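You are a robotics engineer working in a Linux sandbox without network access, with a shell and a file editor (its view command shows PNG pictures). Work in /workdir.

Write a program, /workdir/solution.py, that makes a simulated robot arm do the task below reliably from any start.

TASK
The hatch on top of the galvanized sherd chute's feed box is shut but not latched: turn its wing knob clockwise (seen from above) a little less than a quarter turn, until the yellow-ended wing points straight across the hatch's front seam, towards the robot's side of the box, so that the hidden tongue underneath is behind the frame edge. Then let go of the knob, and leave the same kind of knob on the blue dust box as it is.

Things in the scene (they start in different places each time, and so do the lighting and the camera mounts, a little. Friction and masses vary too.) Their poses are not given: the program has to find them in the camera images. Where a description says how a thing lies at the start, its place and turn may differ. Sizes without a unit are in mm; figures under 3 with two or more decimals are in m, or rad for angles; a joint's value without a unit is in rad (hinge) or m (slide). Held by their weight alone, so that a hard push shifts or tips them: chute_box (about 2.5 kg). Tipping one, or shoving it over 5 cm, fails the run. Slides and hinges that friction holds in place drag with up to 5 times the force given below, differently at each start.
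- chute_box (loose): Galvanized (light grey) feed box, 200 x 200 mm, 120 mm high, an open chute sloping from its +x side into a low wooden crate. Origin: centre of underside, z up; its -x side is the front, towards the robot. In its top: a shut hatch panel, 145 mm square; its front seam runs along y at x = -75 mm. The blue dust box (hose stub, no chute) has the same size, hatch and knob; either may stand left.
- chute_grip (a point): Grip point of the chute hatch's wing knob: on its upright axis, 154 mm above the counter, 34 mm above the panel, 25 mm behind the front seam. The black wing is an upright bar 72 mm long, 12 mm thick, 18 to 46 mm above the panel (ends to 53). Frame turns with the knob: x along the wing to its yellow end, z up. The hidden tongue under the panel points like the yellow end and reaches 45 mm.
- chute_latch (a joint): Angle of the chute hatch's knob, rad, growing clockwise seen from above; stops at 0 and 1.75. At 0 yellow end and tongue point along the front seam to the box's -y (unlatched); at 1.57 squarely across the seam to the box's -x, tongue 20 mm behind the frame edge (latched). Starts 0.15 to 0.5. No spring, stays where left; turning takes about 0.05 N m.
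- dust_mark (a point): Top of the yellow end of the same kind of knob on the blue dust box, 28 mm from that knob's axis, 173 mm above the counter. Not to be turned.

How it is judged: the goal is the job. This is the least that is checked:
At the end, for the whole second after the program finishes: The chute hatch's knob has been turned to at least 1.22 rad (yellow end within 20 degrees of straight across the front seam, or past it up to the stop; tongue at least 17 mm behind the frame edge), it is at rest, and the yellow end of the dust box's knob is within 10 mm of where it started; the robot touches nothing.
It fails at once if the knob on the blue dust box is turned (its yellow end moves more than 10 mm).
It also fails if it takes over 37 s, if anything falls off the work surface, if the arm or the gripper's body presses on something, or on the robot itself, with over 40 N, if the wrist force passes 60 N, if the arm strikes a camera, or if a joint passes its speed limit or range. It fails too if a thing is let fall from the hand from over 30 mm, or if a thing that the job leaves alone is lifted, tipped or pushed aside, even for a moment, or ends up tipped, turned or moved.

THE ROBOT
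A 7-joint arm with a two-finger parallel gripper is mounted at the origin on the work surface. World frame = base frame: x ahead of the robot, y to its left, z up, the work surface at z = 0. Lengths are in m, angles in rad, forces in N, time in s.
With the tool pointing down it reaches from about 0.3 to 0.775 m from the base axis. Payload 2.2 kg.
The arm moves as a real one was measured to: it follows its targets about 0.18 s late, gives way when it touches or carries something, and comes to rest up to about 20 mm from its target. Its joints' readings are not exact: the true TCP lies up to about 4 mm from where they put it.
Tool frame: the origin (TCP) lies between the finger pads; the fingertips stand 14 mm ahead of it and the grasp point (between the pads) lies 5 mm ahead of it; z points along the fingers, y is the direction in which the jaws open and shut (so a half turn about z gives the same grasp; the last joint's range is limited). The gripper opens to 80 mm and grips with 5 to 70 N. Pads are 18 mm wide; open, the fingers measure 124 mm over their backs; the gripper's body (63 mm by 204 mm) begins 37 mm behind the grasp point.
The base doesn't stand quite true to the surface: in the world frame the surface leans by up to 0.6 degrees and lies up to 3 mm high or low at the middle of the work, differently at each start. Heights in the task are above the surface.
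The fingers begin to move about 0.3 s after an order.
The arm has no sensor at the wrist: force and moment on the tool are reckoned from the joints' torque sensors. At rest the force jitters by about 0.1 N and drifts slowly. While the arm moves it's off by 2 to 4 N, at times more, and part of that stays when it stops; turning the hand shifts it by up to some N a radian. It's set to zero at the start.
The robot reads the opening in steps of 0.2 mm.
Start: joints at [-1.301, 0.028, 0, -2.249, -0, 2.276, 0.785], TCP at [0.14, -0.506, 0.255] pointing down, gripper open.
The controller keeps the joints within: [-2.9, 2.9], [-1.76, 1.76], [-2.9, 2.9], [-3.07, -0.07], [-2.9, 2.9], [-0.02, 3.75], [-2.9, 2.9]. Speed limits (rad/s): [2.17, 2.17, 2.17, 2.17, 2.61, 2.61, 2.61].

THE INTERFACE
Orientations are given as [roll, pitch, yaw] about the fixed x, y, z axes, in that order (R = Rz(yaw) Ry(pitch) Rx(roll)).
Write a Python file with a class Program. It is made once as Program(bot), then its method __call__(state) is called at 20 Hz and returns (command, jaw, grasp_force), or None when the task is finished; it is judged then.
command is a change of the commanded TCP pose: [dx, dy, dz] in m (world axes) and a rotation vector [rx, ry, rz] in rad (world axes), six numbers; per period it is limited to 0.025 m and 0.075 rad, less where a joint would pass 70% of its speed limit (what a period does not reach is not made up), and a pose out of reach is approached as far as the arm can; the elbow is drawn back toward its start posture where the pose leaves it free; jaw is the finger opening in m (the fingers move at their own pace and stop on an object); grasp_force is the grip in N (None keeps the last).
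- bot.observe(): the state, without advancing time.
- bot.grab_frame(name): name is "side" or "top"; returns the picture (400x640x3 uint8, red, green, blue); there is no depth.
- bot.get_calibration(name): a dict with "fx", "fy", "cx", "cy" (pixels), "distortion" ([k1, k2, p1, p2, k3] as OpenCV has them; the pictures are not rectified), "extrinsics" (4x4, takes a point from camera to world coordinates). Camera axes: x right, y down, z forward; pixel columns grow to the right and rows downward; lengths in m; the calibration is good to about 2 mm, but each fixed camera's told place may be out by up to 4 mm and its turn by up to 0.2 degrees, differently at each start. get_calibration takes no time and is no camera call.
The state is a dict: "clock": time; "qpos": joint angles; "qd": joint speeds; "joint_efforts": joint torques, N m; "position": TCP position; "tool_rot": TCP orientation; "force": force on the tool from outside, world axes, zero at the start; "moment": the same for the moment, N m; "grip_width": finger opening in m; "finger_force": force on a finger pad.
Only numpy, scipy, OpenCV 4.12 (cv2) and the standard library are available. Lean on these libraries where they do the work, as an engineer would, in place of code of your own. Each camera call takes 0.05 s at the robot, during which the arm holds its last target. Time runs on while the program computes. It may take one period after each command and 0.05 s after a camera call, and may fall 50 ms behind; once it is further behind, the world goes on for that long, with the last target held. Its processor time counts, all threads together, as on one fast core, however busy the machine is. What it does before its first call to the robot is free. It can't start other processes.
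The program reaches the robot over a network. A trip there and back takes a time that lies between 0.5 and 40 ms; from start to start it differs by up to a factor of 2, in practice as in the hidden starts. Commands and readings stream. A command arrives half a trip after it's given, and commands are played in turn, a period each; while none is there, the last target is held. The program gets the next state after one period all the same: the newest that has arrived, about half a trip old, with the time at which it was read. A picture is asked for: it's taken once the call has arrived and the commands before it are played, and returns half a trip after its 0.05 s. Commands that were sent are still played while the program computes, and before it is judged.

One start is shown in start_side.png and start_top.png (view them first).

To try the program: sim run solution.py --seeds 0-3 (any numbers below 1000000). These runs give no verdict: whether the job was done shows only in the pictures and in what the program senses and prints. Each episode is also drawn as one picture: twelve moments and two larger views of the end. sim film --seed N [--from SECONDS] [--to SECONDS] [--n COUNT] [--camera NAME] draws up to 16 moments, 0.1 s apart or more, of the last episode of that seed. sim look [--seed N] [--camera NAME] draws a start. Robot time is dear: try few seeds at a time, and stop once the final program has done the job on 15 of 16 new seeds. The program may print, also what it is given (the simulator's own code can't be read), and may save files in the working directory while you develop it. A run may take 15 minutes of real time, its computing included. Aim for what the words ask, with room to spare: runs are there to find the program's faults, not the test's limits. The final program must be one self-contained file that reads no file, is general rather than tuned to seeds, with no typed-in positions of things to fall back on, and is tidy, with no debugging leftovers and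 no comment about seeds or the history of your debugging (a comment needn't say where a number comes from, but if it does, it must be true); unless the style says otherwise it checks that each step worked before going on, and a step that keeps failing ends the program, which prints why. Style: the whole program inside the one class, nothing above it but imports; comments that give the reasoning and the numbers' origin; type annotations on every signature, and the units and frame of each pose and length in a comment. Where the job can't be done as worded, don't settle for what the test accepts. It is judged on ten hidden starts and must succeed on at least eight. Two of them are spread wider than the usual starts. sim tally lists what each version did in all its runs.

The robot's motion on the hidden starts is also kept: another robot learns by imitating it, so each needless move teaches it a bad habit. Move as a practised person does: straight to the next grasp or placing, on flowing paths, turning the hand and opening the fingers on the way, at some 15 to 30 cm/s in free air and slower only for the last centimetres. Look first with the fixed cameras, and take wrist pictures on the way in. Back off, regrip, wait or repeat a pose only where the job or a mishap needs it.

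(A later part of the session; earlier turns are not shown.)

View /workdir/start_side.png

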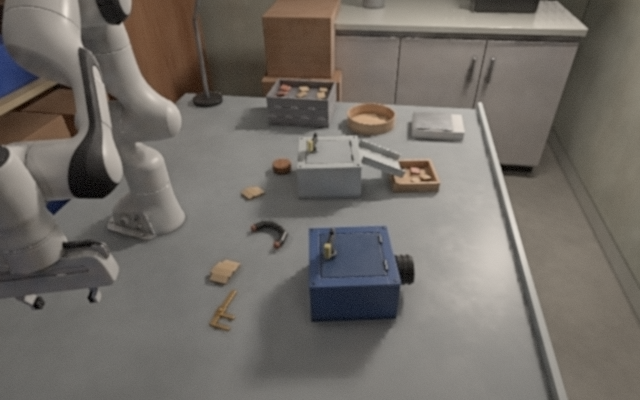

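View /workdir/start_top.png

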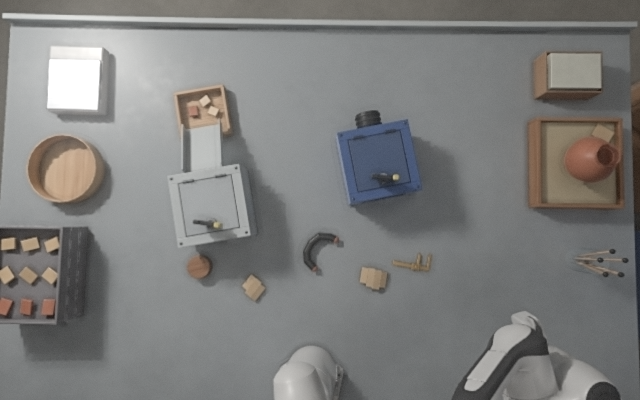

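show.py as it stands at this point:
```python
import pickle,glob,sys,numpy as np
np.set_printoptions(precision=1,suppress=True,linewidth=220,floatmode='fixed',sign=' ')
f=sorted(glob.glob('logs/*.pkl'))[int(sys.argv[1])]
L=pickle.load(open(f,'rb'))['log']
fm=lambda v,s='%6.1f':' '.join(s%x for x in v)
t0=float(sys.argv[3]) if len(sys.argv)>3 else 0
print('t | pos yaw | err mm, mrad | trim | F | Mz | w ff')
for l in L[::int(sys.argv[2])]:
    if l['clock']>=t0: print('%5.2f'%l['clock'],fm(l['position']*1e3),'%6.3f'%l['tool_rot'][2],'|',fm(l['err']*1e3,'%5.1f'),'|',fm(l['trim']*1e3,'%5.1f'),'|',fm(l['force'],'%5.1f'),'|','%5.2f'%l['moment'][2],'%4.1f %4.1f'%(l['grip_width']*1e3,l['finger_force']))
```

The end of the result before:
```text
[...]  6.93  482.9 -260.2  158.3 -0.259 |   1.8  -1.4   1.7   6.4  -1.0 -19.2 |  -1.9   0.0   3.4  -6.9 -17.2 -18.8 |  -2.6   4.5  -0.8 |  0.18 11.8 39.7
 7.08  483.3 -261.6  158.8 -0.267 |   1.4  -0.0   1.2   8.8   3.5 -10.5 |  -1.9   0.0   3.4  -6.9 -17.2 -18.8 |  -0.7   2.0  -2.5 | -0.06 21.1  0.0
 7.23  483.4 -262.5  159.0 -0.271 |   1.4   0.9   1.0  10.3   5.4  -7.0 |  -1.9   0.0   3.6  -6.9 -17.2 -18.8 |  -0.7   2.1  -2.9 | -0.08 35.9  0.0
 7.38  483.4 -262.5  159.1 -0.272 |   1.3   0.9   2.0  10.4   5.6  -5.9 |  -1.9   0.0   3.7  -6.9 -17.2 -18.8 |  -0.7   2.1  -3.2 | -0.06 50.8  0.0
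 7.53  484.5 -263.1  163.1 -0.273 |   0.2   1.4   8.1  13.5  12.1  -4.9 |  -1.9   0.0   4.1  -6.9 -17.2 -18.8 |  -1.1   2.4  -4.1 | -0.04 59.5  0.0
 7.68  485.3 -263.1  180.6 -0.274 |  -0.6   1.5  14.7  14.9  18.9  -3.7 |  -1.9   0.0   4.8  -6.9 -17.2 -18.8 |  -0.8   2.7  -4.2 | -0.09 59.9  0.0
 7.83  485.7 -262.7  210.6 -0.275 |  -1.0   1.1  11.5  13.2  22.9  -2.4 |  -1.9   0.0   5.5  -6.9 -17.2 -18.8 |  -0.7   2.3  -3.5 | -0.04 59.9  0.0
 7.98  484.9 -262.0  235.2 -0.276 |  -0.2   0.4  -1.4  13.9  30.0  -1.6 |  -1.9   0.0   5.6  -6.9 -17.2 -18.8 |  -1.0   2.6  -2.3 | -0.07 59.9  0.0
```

```bash
cd /workdir; cat > bd.py <<'E'
import pickle,glob,sys,cv2,numpy as np,solution
out=[]
for f in sorted(glob.glob('logs/*'))[-int(sys.argv[1]):]:
    d=pickle.load(open(f,'rb'));fr=[x[1] for x in d['frames']];q=list(fr)
    class B:
        def get_calibration(s,n): return d['cams'][n]
        def observe(s): return d['log'][0]
        def grab_frame(s,n): return q.pop(0)
    p=solution.Program(B());b,a=p.survey();row=[]
    for cam,i0,i1 in (('top',fr[0],fr[-1]),('side',fr[1],fr[-2])):
        c=p.pixels(cam,b[None,:2],.11)[0].astype(int)
        g=[cv2.resize(i[c[1]-65:c[1]+65,c[0]-65:c[0]+65].mean(2).astype('u1'),None,fx=3.5,fy=3.5,interpolation=cv2.INTER_CUBIC) for i in (i0,i1)]
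        row.append(np.dstack([g[0],g[0],g[1]]))
    out.append(np.vstack(row))
cv2.imwrite('z.png',np.hstack(out))
E
python3 bd.py 3; cp z.png m.png; python3 sc.py 2
```

View /workdir/m.png

View /workdir/z.png

```text
[ 0.536 -0.267 -0.278] [-3.70527383 -4.10691919] the side camera shows 1.38 rad. hand 1.57
[ 0.585  0.412 -0.116] [-0.57311489 -0.34120237] the side camera shows 1.40 rad. hand 1.57
```

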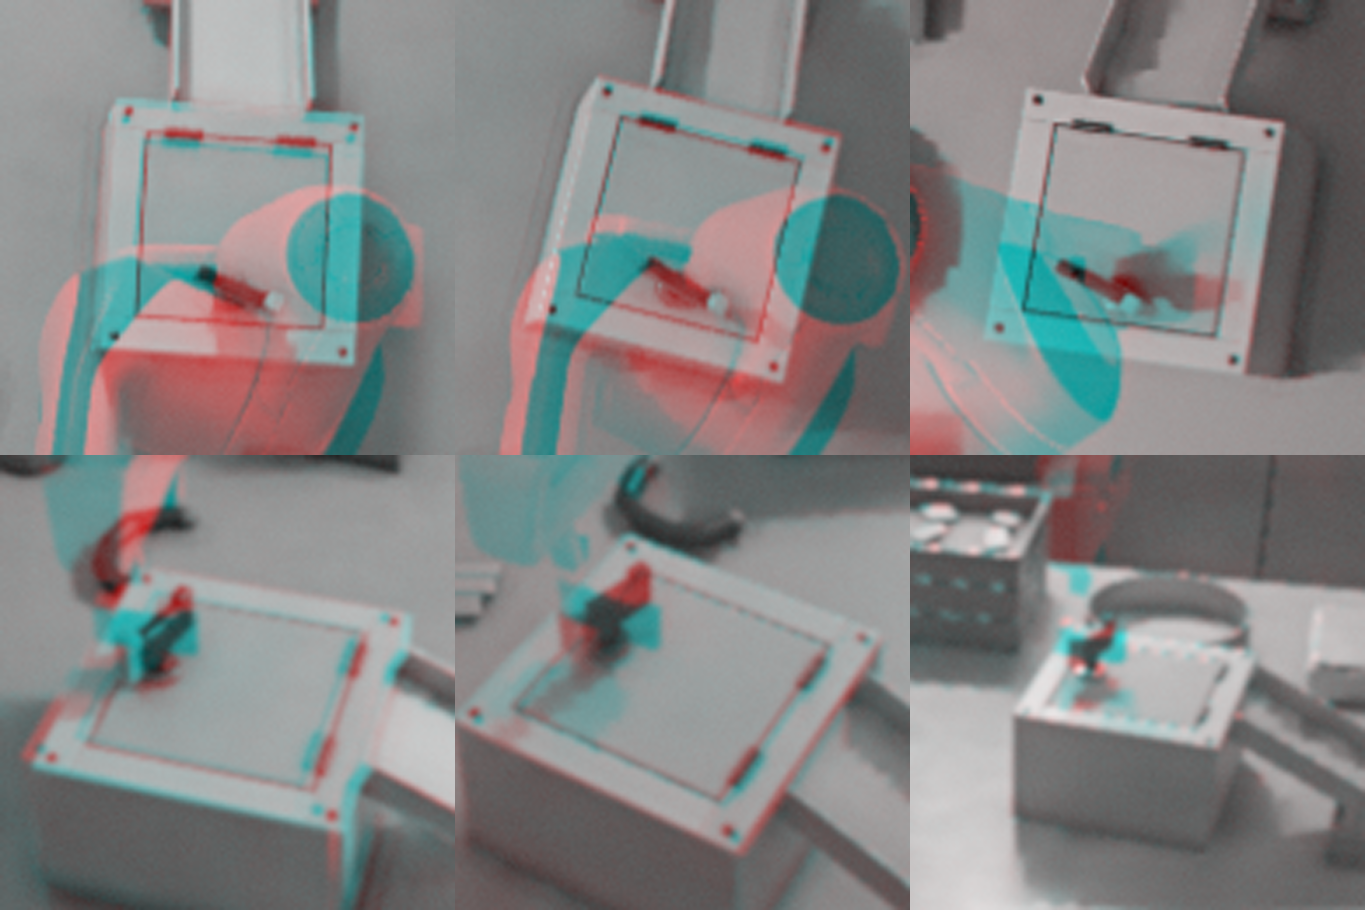

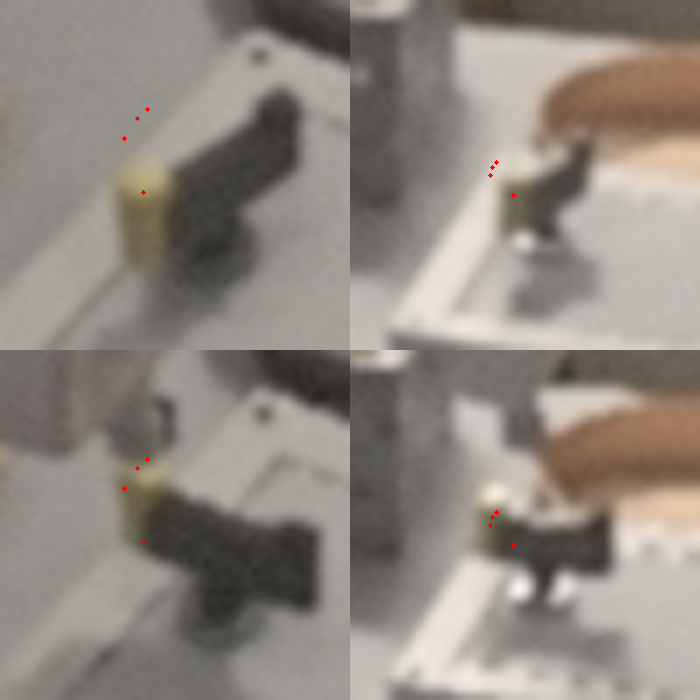

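```bash
cd /workdir; python3 - <<'E'
import pickle,glob,numpy as np,solution
d=pickle.load(open(sorted(glob.glob('logs/*'))[-3],'rb'))
class B:
    def get_calibration(s,n): return d['cams'][n]
    def observe(s): return d['log'][0]
p=solution.Program(B())
for n,f in d['frames']:
    if n=='top': print(p.find_seam(f.astype('f4')))
E
python3 show.py -3 2 3 | awk '$1<6.5 || $1>13.5'
```

```text
(array([ 0.53219692, -0.21379488, -0.08788531]), np.float64(0.15141330659389496))
(array([ 0.53221605, -0.21380524, -0.08729491]), np.float64(0.15053799748420715))
(array([ 0.52397656, -0.20990942, -0.10133734]), np.float64(0.08728339523077011))
t | pos yaw | err mm, mrad | trim | F | Mz | w ff
 3.05  495.4 -164.7  249.4  1.093 |   4.1   5.4   2.0 -11.5  17.1  42.1 |   4.4  -7.9   1.0   3.1  13.3   9.6 |  -3.0  10.5   1.3 |  0.81 59.9  0.0
 3.15  500.5 -161.0  245.6  1.125 |   2.4   5.0   0.5 -10.9  11.2  32.9 |   4.6  -7.2   1.8   0.9  15.9  14.3 |  -3.1  11.4   1.5 |  0.86 59.9  0.0
 3.25  502.0 -158.1  238.3  1.145 |   2.5   3.7  -2.4 -11.5  -1.8  23.7 |   4.9  -6.6   2.5  -1.3  16.3  18.4 |  -1.8  10.9   1.3 |  0.70 59.9  0.0
 3.35  502.7 -156.8  228.0  1.157 |   2.3   2.8  -5.5 -11.4 -11.9  15.1 |   5.3  -6.0   2.8  -3.6  14.3  21.5 |  -3.9  11.2   1.7 |  0.82 59.9  0.0
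 3.45  504.7 -156.8  215.9  1.166 |   0.3   3.0  -7.3 -11.1 -15.1   6.8 |   5.5  -5.4   2.8  -5.8  11.4  23.3 |  -3.5  11.5   2.5 |  0.82 59.9  0.0
 3.55  507.0 -157.4  202.9  1.173 |  -1.9   3.5  -7.3 -11.2 -15.4   0.1 |   5.2  -4.8   2.7  -8.1   8.3  23.6 |  -1.1  12.7   0.4 |  0.72 59.9  0.0
 3.65  508.7 -157.8  190.1  1.178 |  -3.6   3.9  -6.0 -11.5 -14.3  -5.2 |   4.6  -4.0   2.5 -10.4   5.4  22.8 |  -2.0  11.4   0.3 |  0.73 59.9  0.0
 3.75  509.4 -157.7  178.9  1.182 |  -4.3   3.8  -4.0 -11.4 -12.7  -9.5 |   3.7  -3.2   2.6 -12.7   2.8  21.1 |  -1.8  12.1  -1.2 |  0.74 59.9  0.0
 3.85  509.3 -157.2  170.4  1.186 |  -4.3   3.3  -2.3 -10.9 -11.0 -12.8 |   2.9  -2.5   2.7 -14.9   0.5  18.7 |  -2.7  12.6  -1.4 |  0.82 59.9  0.0
 3.95  508.9 -156.5  164.9  1.188 |  -3.8   2.7  -1.3  -9.8  -9.1 -15.1 |   2.1  -2.0   2.8 -16.9  -1.4  15.8 |  -2.5  12.2   0.3 |  0.79 59.9  0.0
 4.05  508.2 -155.9  162.3  1.189 |  -3.2   2.0  -1.2  -8.2  -7.0 -16.3 |   1.4  -1.5   2.8 -18.6  -2.9  12.5 |  -3.2  12.2   0.0 |  0.82 59.9  0.0
 4.15  507.9 -155.4  161.3  1.190 |  -2.8   1.6  -1.1  -6.2  -5.2 -17.4 |   0.8  -1.2   2.7 -20.0  -4.0   9.1 |  -3.0  12.3  -0.1 |  0.80 59.9  0.0
 4.25  507.8 -155.2  160.7  1.191 |  -2.7   1.3  -0.7  -4.4  -3.8 -18.1 |   0.3  -0.9   2.6 -20.9  -4.8   5.5 |  -3.1  12.1  -0.2 |  0.81 59.9  0.0
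 4.35  507.6 -155.2  160.1  1.191 |  -2.5   1.3  -0.1  -2.7  -2.9 -18.4 |  -0.2  -0.7   2.5 -21.6  -5.5   1.9 |  -3.6  12.5  -0.3 |  0.85 59.9  0.0
 4.45  507.3 -155.3  159.6  1.191 |  -2.2   1.4   0.4  -1.2  -2.4 -18.3 |  -0.7  -0.4   2.6 -21.9  -6.0  -1.8 |  -3.5  12.0  -0.6 |  0.83 55.2  0.0
 4.55  507.0 -155.3  159.0  1.189 |  -1.9   1.5   1.0   0.1  -2.2 -16.6 |  -1.1  -0.1   2.7 -21.9  -6.4  -5.2 |  -3.4  12.1  -0.7 |  0.83 45.9  0.0
 4.65  506.7 -155.3  158.6  1.187 |  -1.6   1.4   1.4   1.4  -2.2 -14.0 |  -1.4   0.2   3.0 -21.7  -6.9  -8.2 |  -3.5  11.8  -0.4 |  0.83 36.1  0.0
 4.75  506.5 -155.2  158.2  1.184 |  -1.4   1.3   1.8   2.5  -2.4 -11.4 |  -1.4   0.2   3.0 -21.7  -6.9  -8.2 |  -3.4  12.1  -0.4 |  0.84 26.1  0.0
 4.85  506.4 -155.1  158.0  1.182 |  -1.3   1.2   2.0   3.6  -2.6  -9.3 |  -1.4   0.2   3.0 -21.7  -6.9  -8.2 |  -3.2  12.0   0.0 |  0.82 16.1  0.0
 4.95  506.3 -155.1  157.8  1.182 |  -1.3   1.2   2.2   4.6  -2.9  -8.7 |  -1.4   0.2   3.0 -21.7  -6.9  -8.2 |  -3.2  11.8  -0.0 |  0.82  5.9  0.0
 5.05  506.3 -155.2  157.8  1.182 |  -1.2   1.3   2.2   5.6  -3.1  -8.8 |  -1.4   0.2   3.0 -21.7  -6.9  -8.2 |  -3.3  11.9   0.1 |  0.81  0.7  0.0
 5.15  506.3 -155.4  157.7  1.182 |  -1.2   1.5   2.3   6.5  -3.4  -8.8 |  -1.4   0.2   3.0 -21.7  -6.9  -8.2 |  -3.2  12.1   0.3 |  0.82  0.5  0.0
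 5.25  506.3 -155.5  157.7  1.182 |  -1.2   1.6   2.3   7.4  -3.7  -8.9 |  -1.4   0.2   3.0 -21.7  -6.9  -8.2 |  -3.2  12.3   0.3 |  0.84  0.5  0.0
 5.35  506.2 -155.6  157.6  1.182 |  -1.1   1.7   2.4   8.3  -3.9  -9.0 |  -1.4   0.2   3.0 -21.7  -6.9  -8.2 |  -3.2  12.4   0.4 |  0.84  0.5  0.0
 5.45  506.2 -155.7  157.6  1.182 |  -1.1   1.8   2.4   9.1  -4.2  -9.1 |  -1.4   0.2   3.0 -21.7  -6.9  -8.2 |  -3.3  12.2   0.4 |  0.84  0.5  0.0
 5.55  506.2 -155.7  157.5  1.182 |  -1.1   1.9   2.5   9.9  -4.4  -9.3 |  -1.4   0.2   3.0 -21.7  -6.9  -8.2 |  -3.2  12.4   0.5 |  0.85  0.5  0.0
 5.65  506.2 -155.8  157.5  1.182 |  -1.1   1.9   2.5  10.7  -4.6  -9.4 |  -1.4   0.2   3.0 -21.7  -6.9  -8.2 |  -3.5  12.4   0.4 |  0.86  0.5  0.0
 5.75  506.2 -155.9  157.5  1.182 |  -1.1   2.0   2.5  11.5  -4.8  -9.5 |  -1.4   0.2   3.0 -21.7  -6.9  -8.2 |  -3.4  12.3   0.6 |  0.86  0.5  0.0
 5.85  506.1 -156.0  157.4  1.183 |  -1.1   2.1   2.6  12.2  -5.1  -9.6 |  -1.4   0.2   3.0 -21.7  -6.9  -8.2 |  -3.5  12.2   0.6 |  0.86  0.5  0.0
 5.95  506.1 -156.0  157.4  1.183 |  -1.0   2.2   2.6  12.9  -5.3  -9.7 |  -1.4   0.2   3.0 -21.7  -6.9  -8.2 |  -3.7  12.4   0.5 |  0.86  0.5  0.0
 6.05  506.1 -156.1  157.4  1.183 |   0.0   0.0   0.0  13.6  -5.4  -0.0 |   0.0   0.0   0.0   0.0   0.0   0.0 |  -3.7  12.4   0.7 |  0.87  0.5  0.0
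 6.15  506.1 -156.2  157.4  1.183 |   0.0   0.1   0.0  14.2  -5.6  -0.1 |   0.0   0.0   0.0   0.0   0.0   0.0 |  -3.8  12.5   0.6 |  0.86  0.5  0.0
 6.25  506.1 -156.0  157.3  1.177 |  -0.0  -0.1   0.0  10.6  -4.6   5.5 |   0.0   0.0   0.0   0.0   0.0   0.0 |  -4.1  12.6   0.6 |  0.91  0.5  0.0
 6.35  506.0 -156.3  157.3  1.173 |   0.1   0.2   0.1   8.2  -4.0   9.7 |   0.0   0.0   0.0   0.0   0.0   0.0 |  -4.6  12.5   0.3 |  0.94  0.5  0.0
 6.45  505.9 -156.8  157.3  1.171 |   0.3   0.7   0.1   7.4  -3.8  11.6 |   0.0   0.0   0.0   0.0   0.0   0.0 |  -4.5  12.8   0.4 |  0.96  5.2  0.0
13.59  383.9 -279.1  255.6  0.530 |  17.5  -0.1  -2.5  12.2   3.6  59.1 |  -4.6  -3.9   3.4  -4.5 -10.1  -7.9 |  -0.1   8.0  -1.1 |  0.62 59.9  0.0
13.69  399.6 -265.3  256.7  0.647 |  18.1   0.1  -3.6  14.2   7.3  59.3 |  -2.6  -5.3   2.7  -1.7  -8.9  -7.9 |  -1.0  10.5  -0.3 |  0.83 59.9  0.0
13.79  416.0 -252.9  257.1  0.759 |  17.1   1.0  -3.9  14.2  11.1  59.0 |  -0.7  -6.5   2.0   1.3  -6.9  -7.2 |  -0.3  10.7  -2.1 |  0.79 59.9  0.0
13.89  432.1 -242.1  256.4  0.860 |  14.9   2.2  -3.3  12.2  14.4  57.5 |   1.0  -7.3   1.3   3.9  -4.3  -5.6 |  -3.1  10.8  -1.4 |  0.90 59.9  0.0
13.99  446.8 -233.2  254.9  0.948 |  11.9   3.3  -1.8   8.7  16.9  54.5 |   2.4  -7.7   0.8   5.9  -1.1  -3.0 |  -1.8  10.1  -0.2 |  0.76 59.9  0.0
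14.09  459.4 -226.2  253.1  1.019 |   8.5   4.3   0.1   4.7  18.7  49.8 |   3.3  -7.7   0.7   7.1   2.6   0.6 |  -2.7  11.4   0.4 |  0.87 59.9  0.0
14.19  469.0 -221.0  251.1  1.074 |   5.6   4.9   1.5   0.1  18.2  43.8 |   3.9  -7.3   1.0   7.4   6.3   4.8 |  -1.8  10.9   0.6 |  0.77 59.9  0.0
14.29  475.6 -217.4  248.3  1.112 |   3.4   5.0   1.1  -4.4  16.0  36.9 |   4.3  -6.7   1.6   6.8   9.6   9.4 |  -3.6  10.8   1.3 |  0.86 59.9  0.0
14.39  478.7 -214.4  242.7  1.136 |   2.6   4.0  -1.1 -10.7   8.6  29.8 |   4.6  -6.0   2.3   5.0  11.8  14.1 |  -4.0   9.7   1.5 |  0.82 59.9  0.0
14.49  479.4 -212.1  233.7  1.150 |   2.8   2.5  -4.2 -16.3  -2.9  22.2 |   5.1  -5.5   2.8   1.9  11.7  18.2 |  -3.9  10.9   1.1 |  0.82 59.9  0.0
14.59  481.2 -211.4  222.4  1.159 |   1.2   1.9  -6.8 -17.2  -8.4  14.7 |   5.4  -5.1   3.0  -1.5  10.3  21.4 |  -2.6  12.2   1.1 |  0.80 59.9  0.0
14.69  483.6 -211.6  209.6  1.166 |  -1.2   2.1  -7.6 -16.6 -10.3   7.2 |   5.3  -4.7   2.8  -4.8   8.3  23.2 |  -2.5  11.7   1.5 |  0.78 59.9  0.0
14.79  485.7 -212.1  196.4  1.173 |  -3.3   2.6  -6.7 -15.5 -10.7   0.9 |   4.7  -4.2   2.7  -8.0   6.1  23.7 |  -2.3  10.7   1.2 |  0.72 59.9  0.0
14.89  486.8 -212.4  184.2  1.177 |  -4.4   2.9  -4.9 -14.2 -10.3  -4.1 |   3.9  -3.6   2.6 -10.9   4.0  23.1 |  -3.1  11.9   0.7 |  0.82 59.9  0.0
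14.99  486.9 -212.4  174.2  1.181 |  -4.5   2.9  -3.0 -12.7  -9.5  -7.9 |   3.0  -3.0   2.7 -13.5   2.1  21.7 |  -2.7  10.6   1.2 |  0.73 59.9  0.0
15.09  486.5 -212.1  167.3  1.184 |  -4.1   2.6  -1.7 -10.9  -8.3 -10.6 |   2.1  -2.5   2.9 -15.8   0.4  19.7 |  -2.9   9.7   1.2 |  0.68 59.9  0.0
15.19  485.9 -211.7  163.3  1.186 |  -3.5   2.2  -1.2  -9.0  -6.8 -12.4 |   1.4  -2.0   3.0 -17.7  -1.1  17.3 |  -3.0   9.4   1.4 |  0.66 59.9  0.0
15.29  485.2 -211.2  161.8  1.187 |  -2.8   1.8  -1.2  -7.1  -5.1 -13.3 |   0.8  -1.7   2.9 -19.2  -2.2  14.7 |  -3.0   9.8   0.8 |  0.69 59.9  0.0
15.39  485.0 -211.0  161.1  1.187 |  -2.6   1.5  -1.0  -5.4  -3.6 -13.8 |   0.3  -1.3   2.7 -20.4  -3.0  12.0 |  -2.8   9.5   0.9 |  0.68 59.9  0.0
15.49  484.9 -210.9  160.6  1.188 |  -2.5   1.4  -0.6  -4.0  -2.6 -14.2 |  -0.2  -1.1   2.6 -21.2  -3.5   9.1 |  -2.6   9.4   1.1 |  0.65 59.9  0.0
15.59  484.6 -210.8  160.1  1.188 |  -2.2   1.4  -0.1  -2.7  -2.0 -14.3 |  -0.7  -0.8   2.6 -21.8  -4.0   6.3 |  -2.8   9.3   0.7 |  0.65 58.8  0.0
15.69  484.2 -210.8  159.5  1.188 |  -1.8   1.4   0.5  -1.7  -1.7 -14.3 |  -1.1  -0.5   2.6 -22.2  -4.3   3.4 |  -2.8   9.4   0.7 |  0.66 50.8  0.0
15.79  483.9 -210.8  159.1  1.188 |  -1.5   1.4   0.9  -0.7  -1.6 -14.3 |  -1.4  -0.2   2.8 -22.4  -4.6   0.5 |  -3.0   9.6   0.5 |  0.68 41.1  0.0
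15.89  483.6 -210.9  158.7  1.188 |  -1.2   1.4   1.3   0.1  -1.7 -14.3 |  -1.5  -0.1   2.9 -22.4  -4.8  -0.9 |  -3.4   9.7   0.2 |  0.70 31.1  0.0
15.99  483.5 -210.9  158.5  1.188 |  -1.1   1.5   1.5   1.1  -1.4 -14.1 |  -1.5  -0.1   2.9 -22.4  -4.8  -0.9 |   3.9   7.6  -3.2 |  0.65 21.1  4.1
16.09  484.8 -211.0  158.5  1.186 |  -2.4   1.6   1.5   4.3   5.0 -12.7 |  -1.5  -0.1   2.9 -22.2  -4.5  -1.8 |  -7.7  10.4   6.6 |  0.63 12.0 39.0
16.19  484.7 -211.0  158.6  1.185 |  -2.3   1.5   1.4   5.0   4.7 -11.3 |  -1.5  -0.1   2.9 -21.7  -4.1  -3.6 |  -2.3   8.5  -0.2 |  0.68 12.0 38.9
16.29  484.7 -211.0  158.6  1.183 |  -2.1   1.4   1.4   5.5   4.4 -11.0 |  -1.5  -0.1   2.9 -21.2  -3.6  -5.1 |  -2.4   9.0   1.4 |  0.73 12.0 38.9
16.39  484.8 -210.9  158.5  1.173 |  -1.7   1.0   1.5   6.2   4.0 -12.5 |  -1.5  -0.1   2.9 -20.6  -3.2  -6.0 |  -3.1   7.4   1.7 |  0.77 11.8 39.2
16.49  484.9 -210.9  158.5  1.142 |  -1.4   0.8   1.5   7.6   4.0 -18.4 |  -1.5  -0.1   2.9 -19.9  -2.8  -5.7 |  -0.7   9.0   0.5 |  0.92 11.8 39.5
16.59  485.1 -210.9  158.6  1.084 |  -1.5   0.6   1.4   9.6   4.2 -27.7 |  -1.5  -0.1   2.9 -19.0  -2.4  -4.5 |   0.1   8.9  -1.0 |  0.96 11.8 39.7
16.69  485.3 -210.9  158.6  1.008 |  -1.4   0.5   1.4  11.7   3.9 -37.2 |  -1.5  -0.1   2.9 -17.9  -1.9  -3.3 |   0.3   8.7  -0.3 |  0.98 11.8 39.7
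16.79  485.3 -210.9  158.6  0.925 |  -1.4   0.5   1.4  13.9   3.4 -44.2 |  -1.5  -0.1   2.9 -16.6  -1.6  -3.0 |   1.2   8.2  -0.8 |  0.92 11.8 39.7
16.89  485.4 -211.0  158.6  0.839 |  -1.3   0.6   1.4  15.9   2.9 -48.4 |  -1.5  -0.1   2.9 -15.0  -1.2  -3.4 |   1.9   8.5  -1.1 |  0.95 11.8 39.8
16.99  485.4 -211.1  158.6  0.752 |  -1.2   0.6   1.4  17.2   2.5 -50.7 |  -1.5  -0.1   2.9 -13.3  -0.9  -4.2 |   1.8   8.4  -0.7 |  0.96 11.8 39.8
17.09  485.4 -211.2  158.6  0.662 |  -1.1   0.8   1.4  17.2   2.7 -51.3 |  -1.5  -0.1   2.9 -11.6  -0.6  -5.1 |   2.9   8.5  -0.9 |  0.93 11.8 39.8
17.19  485.3 -211.5  158.6  0.572 |  -1.0   1.0   1.4  16.7   3.1 -51.1 |  -1.5  -0.1   2.9  -9.9  -0.3  -6.0 |   3.6  10.3  -0.9 |  1.07 11.8 39.8
17.29  485.3 -211.7  158.6  0.481 |  -0.8   1.1   1.4  16.1   3.4 -50.5 |  -1.5  -0.1   2.9  -8.3   0.1  -6.9 |   3.8   8.7  -0.4 |  0.97 11.8 39.8
17.39  485.1 -212.0  158.6  0.391 |  -0.7   1.3   1.4  15.7   3.6 -49.7 |  -1.5  -0.1   2.9  -6.8   0.5  -7.6 |   5.4   8.4  -1.9 |  0.94 11.8 39.7
17.49  485.0 -212.3  158.6  0.300 |  -0.6   1.5   1.4  15.3   3.7 -49.0 |  -1.5  -0.1   2.9  -5.2   0.9  -8.2 |   5.8   8.1  -1.7 |  0.93 11.8 39.7
17.59  484.9 -212.6  158.6  0.209 |  -0.4   1.7   1.4  15.0   3.9 -48.4 |  -1.5  -0.1   2.9  -3.7   1.3  -8.8 |   6.1   8.2  -2.3 |  0.95 11.8 39.7
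17.69  484.7 -213.0  158.6  0.120 |  -0.3   1.9   1.4  14.9   4.0 -47.8 |  -1.5  -0.1   2.9  -2.2   1.7  -9.3 |   5.6   7.9  -4.2 |  0.91 11.8 39.7
17.79  484.6 -213.3  158.6  0.041 |  -0.3   2.1   1.4  14.8   4.0 -46.8 |  -1.5  -0.1   2.9  -0.8   2.1 -10.5 |   6.0   9.2  -3.3 |  1.03 11.8 39.7
17.89  484.4 -213.6  158.6 -0.016 |  -0.2   2.2   1.4  14.4   4.2 -43.0 |  -1.5  -0.1   2.9   0.7   2.6 -13.1 |   6.6   8.9  -3.1 |  0.99 11.8 39.7
17.99  484.3 -213.8  158.6 -0.047 |  -0.2   2.2   1.4  13.5   4.7 -35.1 |  -1.5  -0.1   2.9   0.7   2.6 -13.1 |   5.9   8.4  -3.2 |  0.92 11.8 39.8
18.09  484.3 -213.9  158.6 -0.061 |  -0.3   2.0   1.4  12.6   5.1 -26.2 |  -1.5  -0.1   2.9   0.7   2.6 -13.1 |   6.0   8.3  -3.4 |  0.93 11.8 39.8
18.19  484.3 -213.9  158.6 -0.066 |  -0.3   2.0   1.4  12.4   5.2 -21.0 |  -1.5  -0.1   2.9   0.7   2.6 -13.1 |   6.2   7.6  -3.0 |  0.88 11.8 39.8
18.29  484.3 -213.9  158.6 -0.069 |  -0.3   2.0   1.4  12.1   5.3 -17.8 |  -1.5  -0.1   2.9   0.7   2.6 -13.1 |   2.2   8.9   0.6 |  0.73 12.9  0.0
18.39  484.2 -214.0  158.6 -0.073 |  -0.2   2.0   1.4  11.5   5.6 -14.0 |  -1.5  -0.1   2.9   0.7   2.6 -13.1 |   2.0   8.6   1.2 |  0.74 21.1  0.0
18.49  484.2 -214.0  158.6 -0.075 |  -0.2   2.0   1.4  11.4   5.6 -12.5 |  -1.5  -0.1   3.0   0.7   2.6 -13.1 |   1.7   8.6   0.8 |  0.73 30.9  0.0
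18.59  484.2 -214.0  158.6 -0.075 |  -0.2   2.0   1.4  11.4   5.6 -11.8 |  -1.5  -0.1   3.2   0.7   2.6 -13.1 |   1.9   8.5   0.9 |  0.73 40.9  0.0
18.69  484.2 -214.0  158.6 -0.076 |  -0.2   2.0   2.5  11.4   5.6 -11.4 |  -1.5  -0.1   3.3   0.7   2.6 -13.1 |   2.0   8.5   0.9 |  0.72 50.8  0.0
18.79  484.0 -213.9  159.6 -0.076 |  -0.0   1.9   6.6  10.9   4.9 -11.0 |  -1.5  -0.1   3.6   0.7   2.6 -13.1 |   2.1   8.0  -0.5 |  0.70 58.6  0.0
18.89  483.5 -213.5  165.6 -0.077 |   0.5   1.6  12.3   9.0   2.1 -10.3 |  -1.5  -0.1   4.1   0.7   2.6 -13.1 |   1.6   6.7  -1.5 |  0.57 59.9  0.0
18.99  483.9 -213.5  179.7 -0.078 |   0.1   1.5  15.6   6.7   0.1  -9.4 |  -1.5  -0.1   4.7   0.7   2.6 -13.1 |   2.7   5.1  -1.2 |  0.48 59.9  0.0
19.09  484.8 -213.5  199.9 -0.079 |  -0.8   1.6  14.1   5.2   1.1  -8.6 |  -1.5  -0.1   5.3   0.7   2.6 -13.1 |   3.1   4.8  -1.7 |  0.47 59.9  0.0
19.19  485.0 -213.4  220.4 -0.079 |  -1.0   1.5   8.5   5.0   5.1  -8.0 |  -1.5  -0.1   5.5   0.7   2.6 -13.1 |   2.3   6.3   0.4 |  0.57 59.9  0.0
19.29  484.4 -213.0  235.1 -0.080 |  -0.4   1.0  -1.3   5.7  10.0  -7.6 |  -1.5  -0.1   5.5   0.7   2.6 -13.1 |   4.1   6.3  -0.5 |  0.61 59.9  0.0
```

```bash
cd /workdir; python3 - <<'E'
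import pickle,glob,numpy as np,cv2
d=pickle.load(open(sorted(glob.glob('logs/*'))[-3],'rb'))
fr=[f for n,f in d['frames']]
g=[cv2.resize(i[60:190,335:455].mean(2).astype('u1'),None,fx=6,fy=6,interpolation=cv2.INTER_CUBIC) for i in (fr[0],fr[-1])]
s=cv2.resize(fr[1][240:370,370:500,::-1],None,fx=6,fy=6,interpolation=cv2.INTER_CUBIC)
cv2.imwrite('z.png',np.hstack([np.dstack([g[0],g[0],g[1]]),s]))
E
```

View /workdir/z.png

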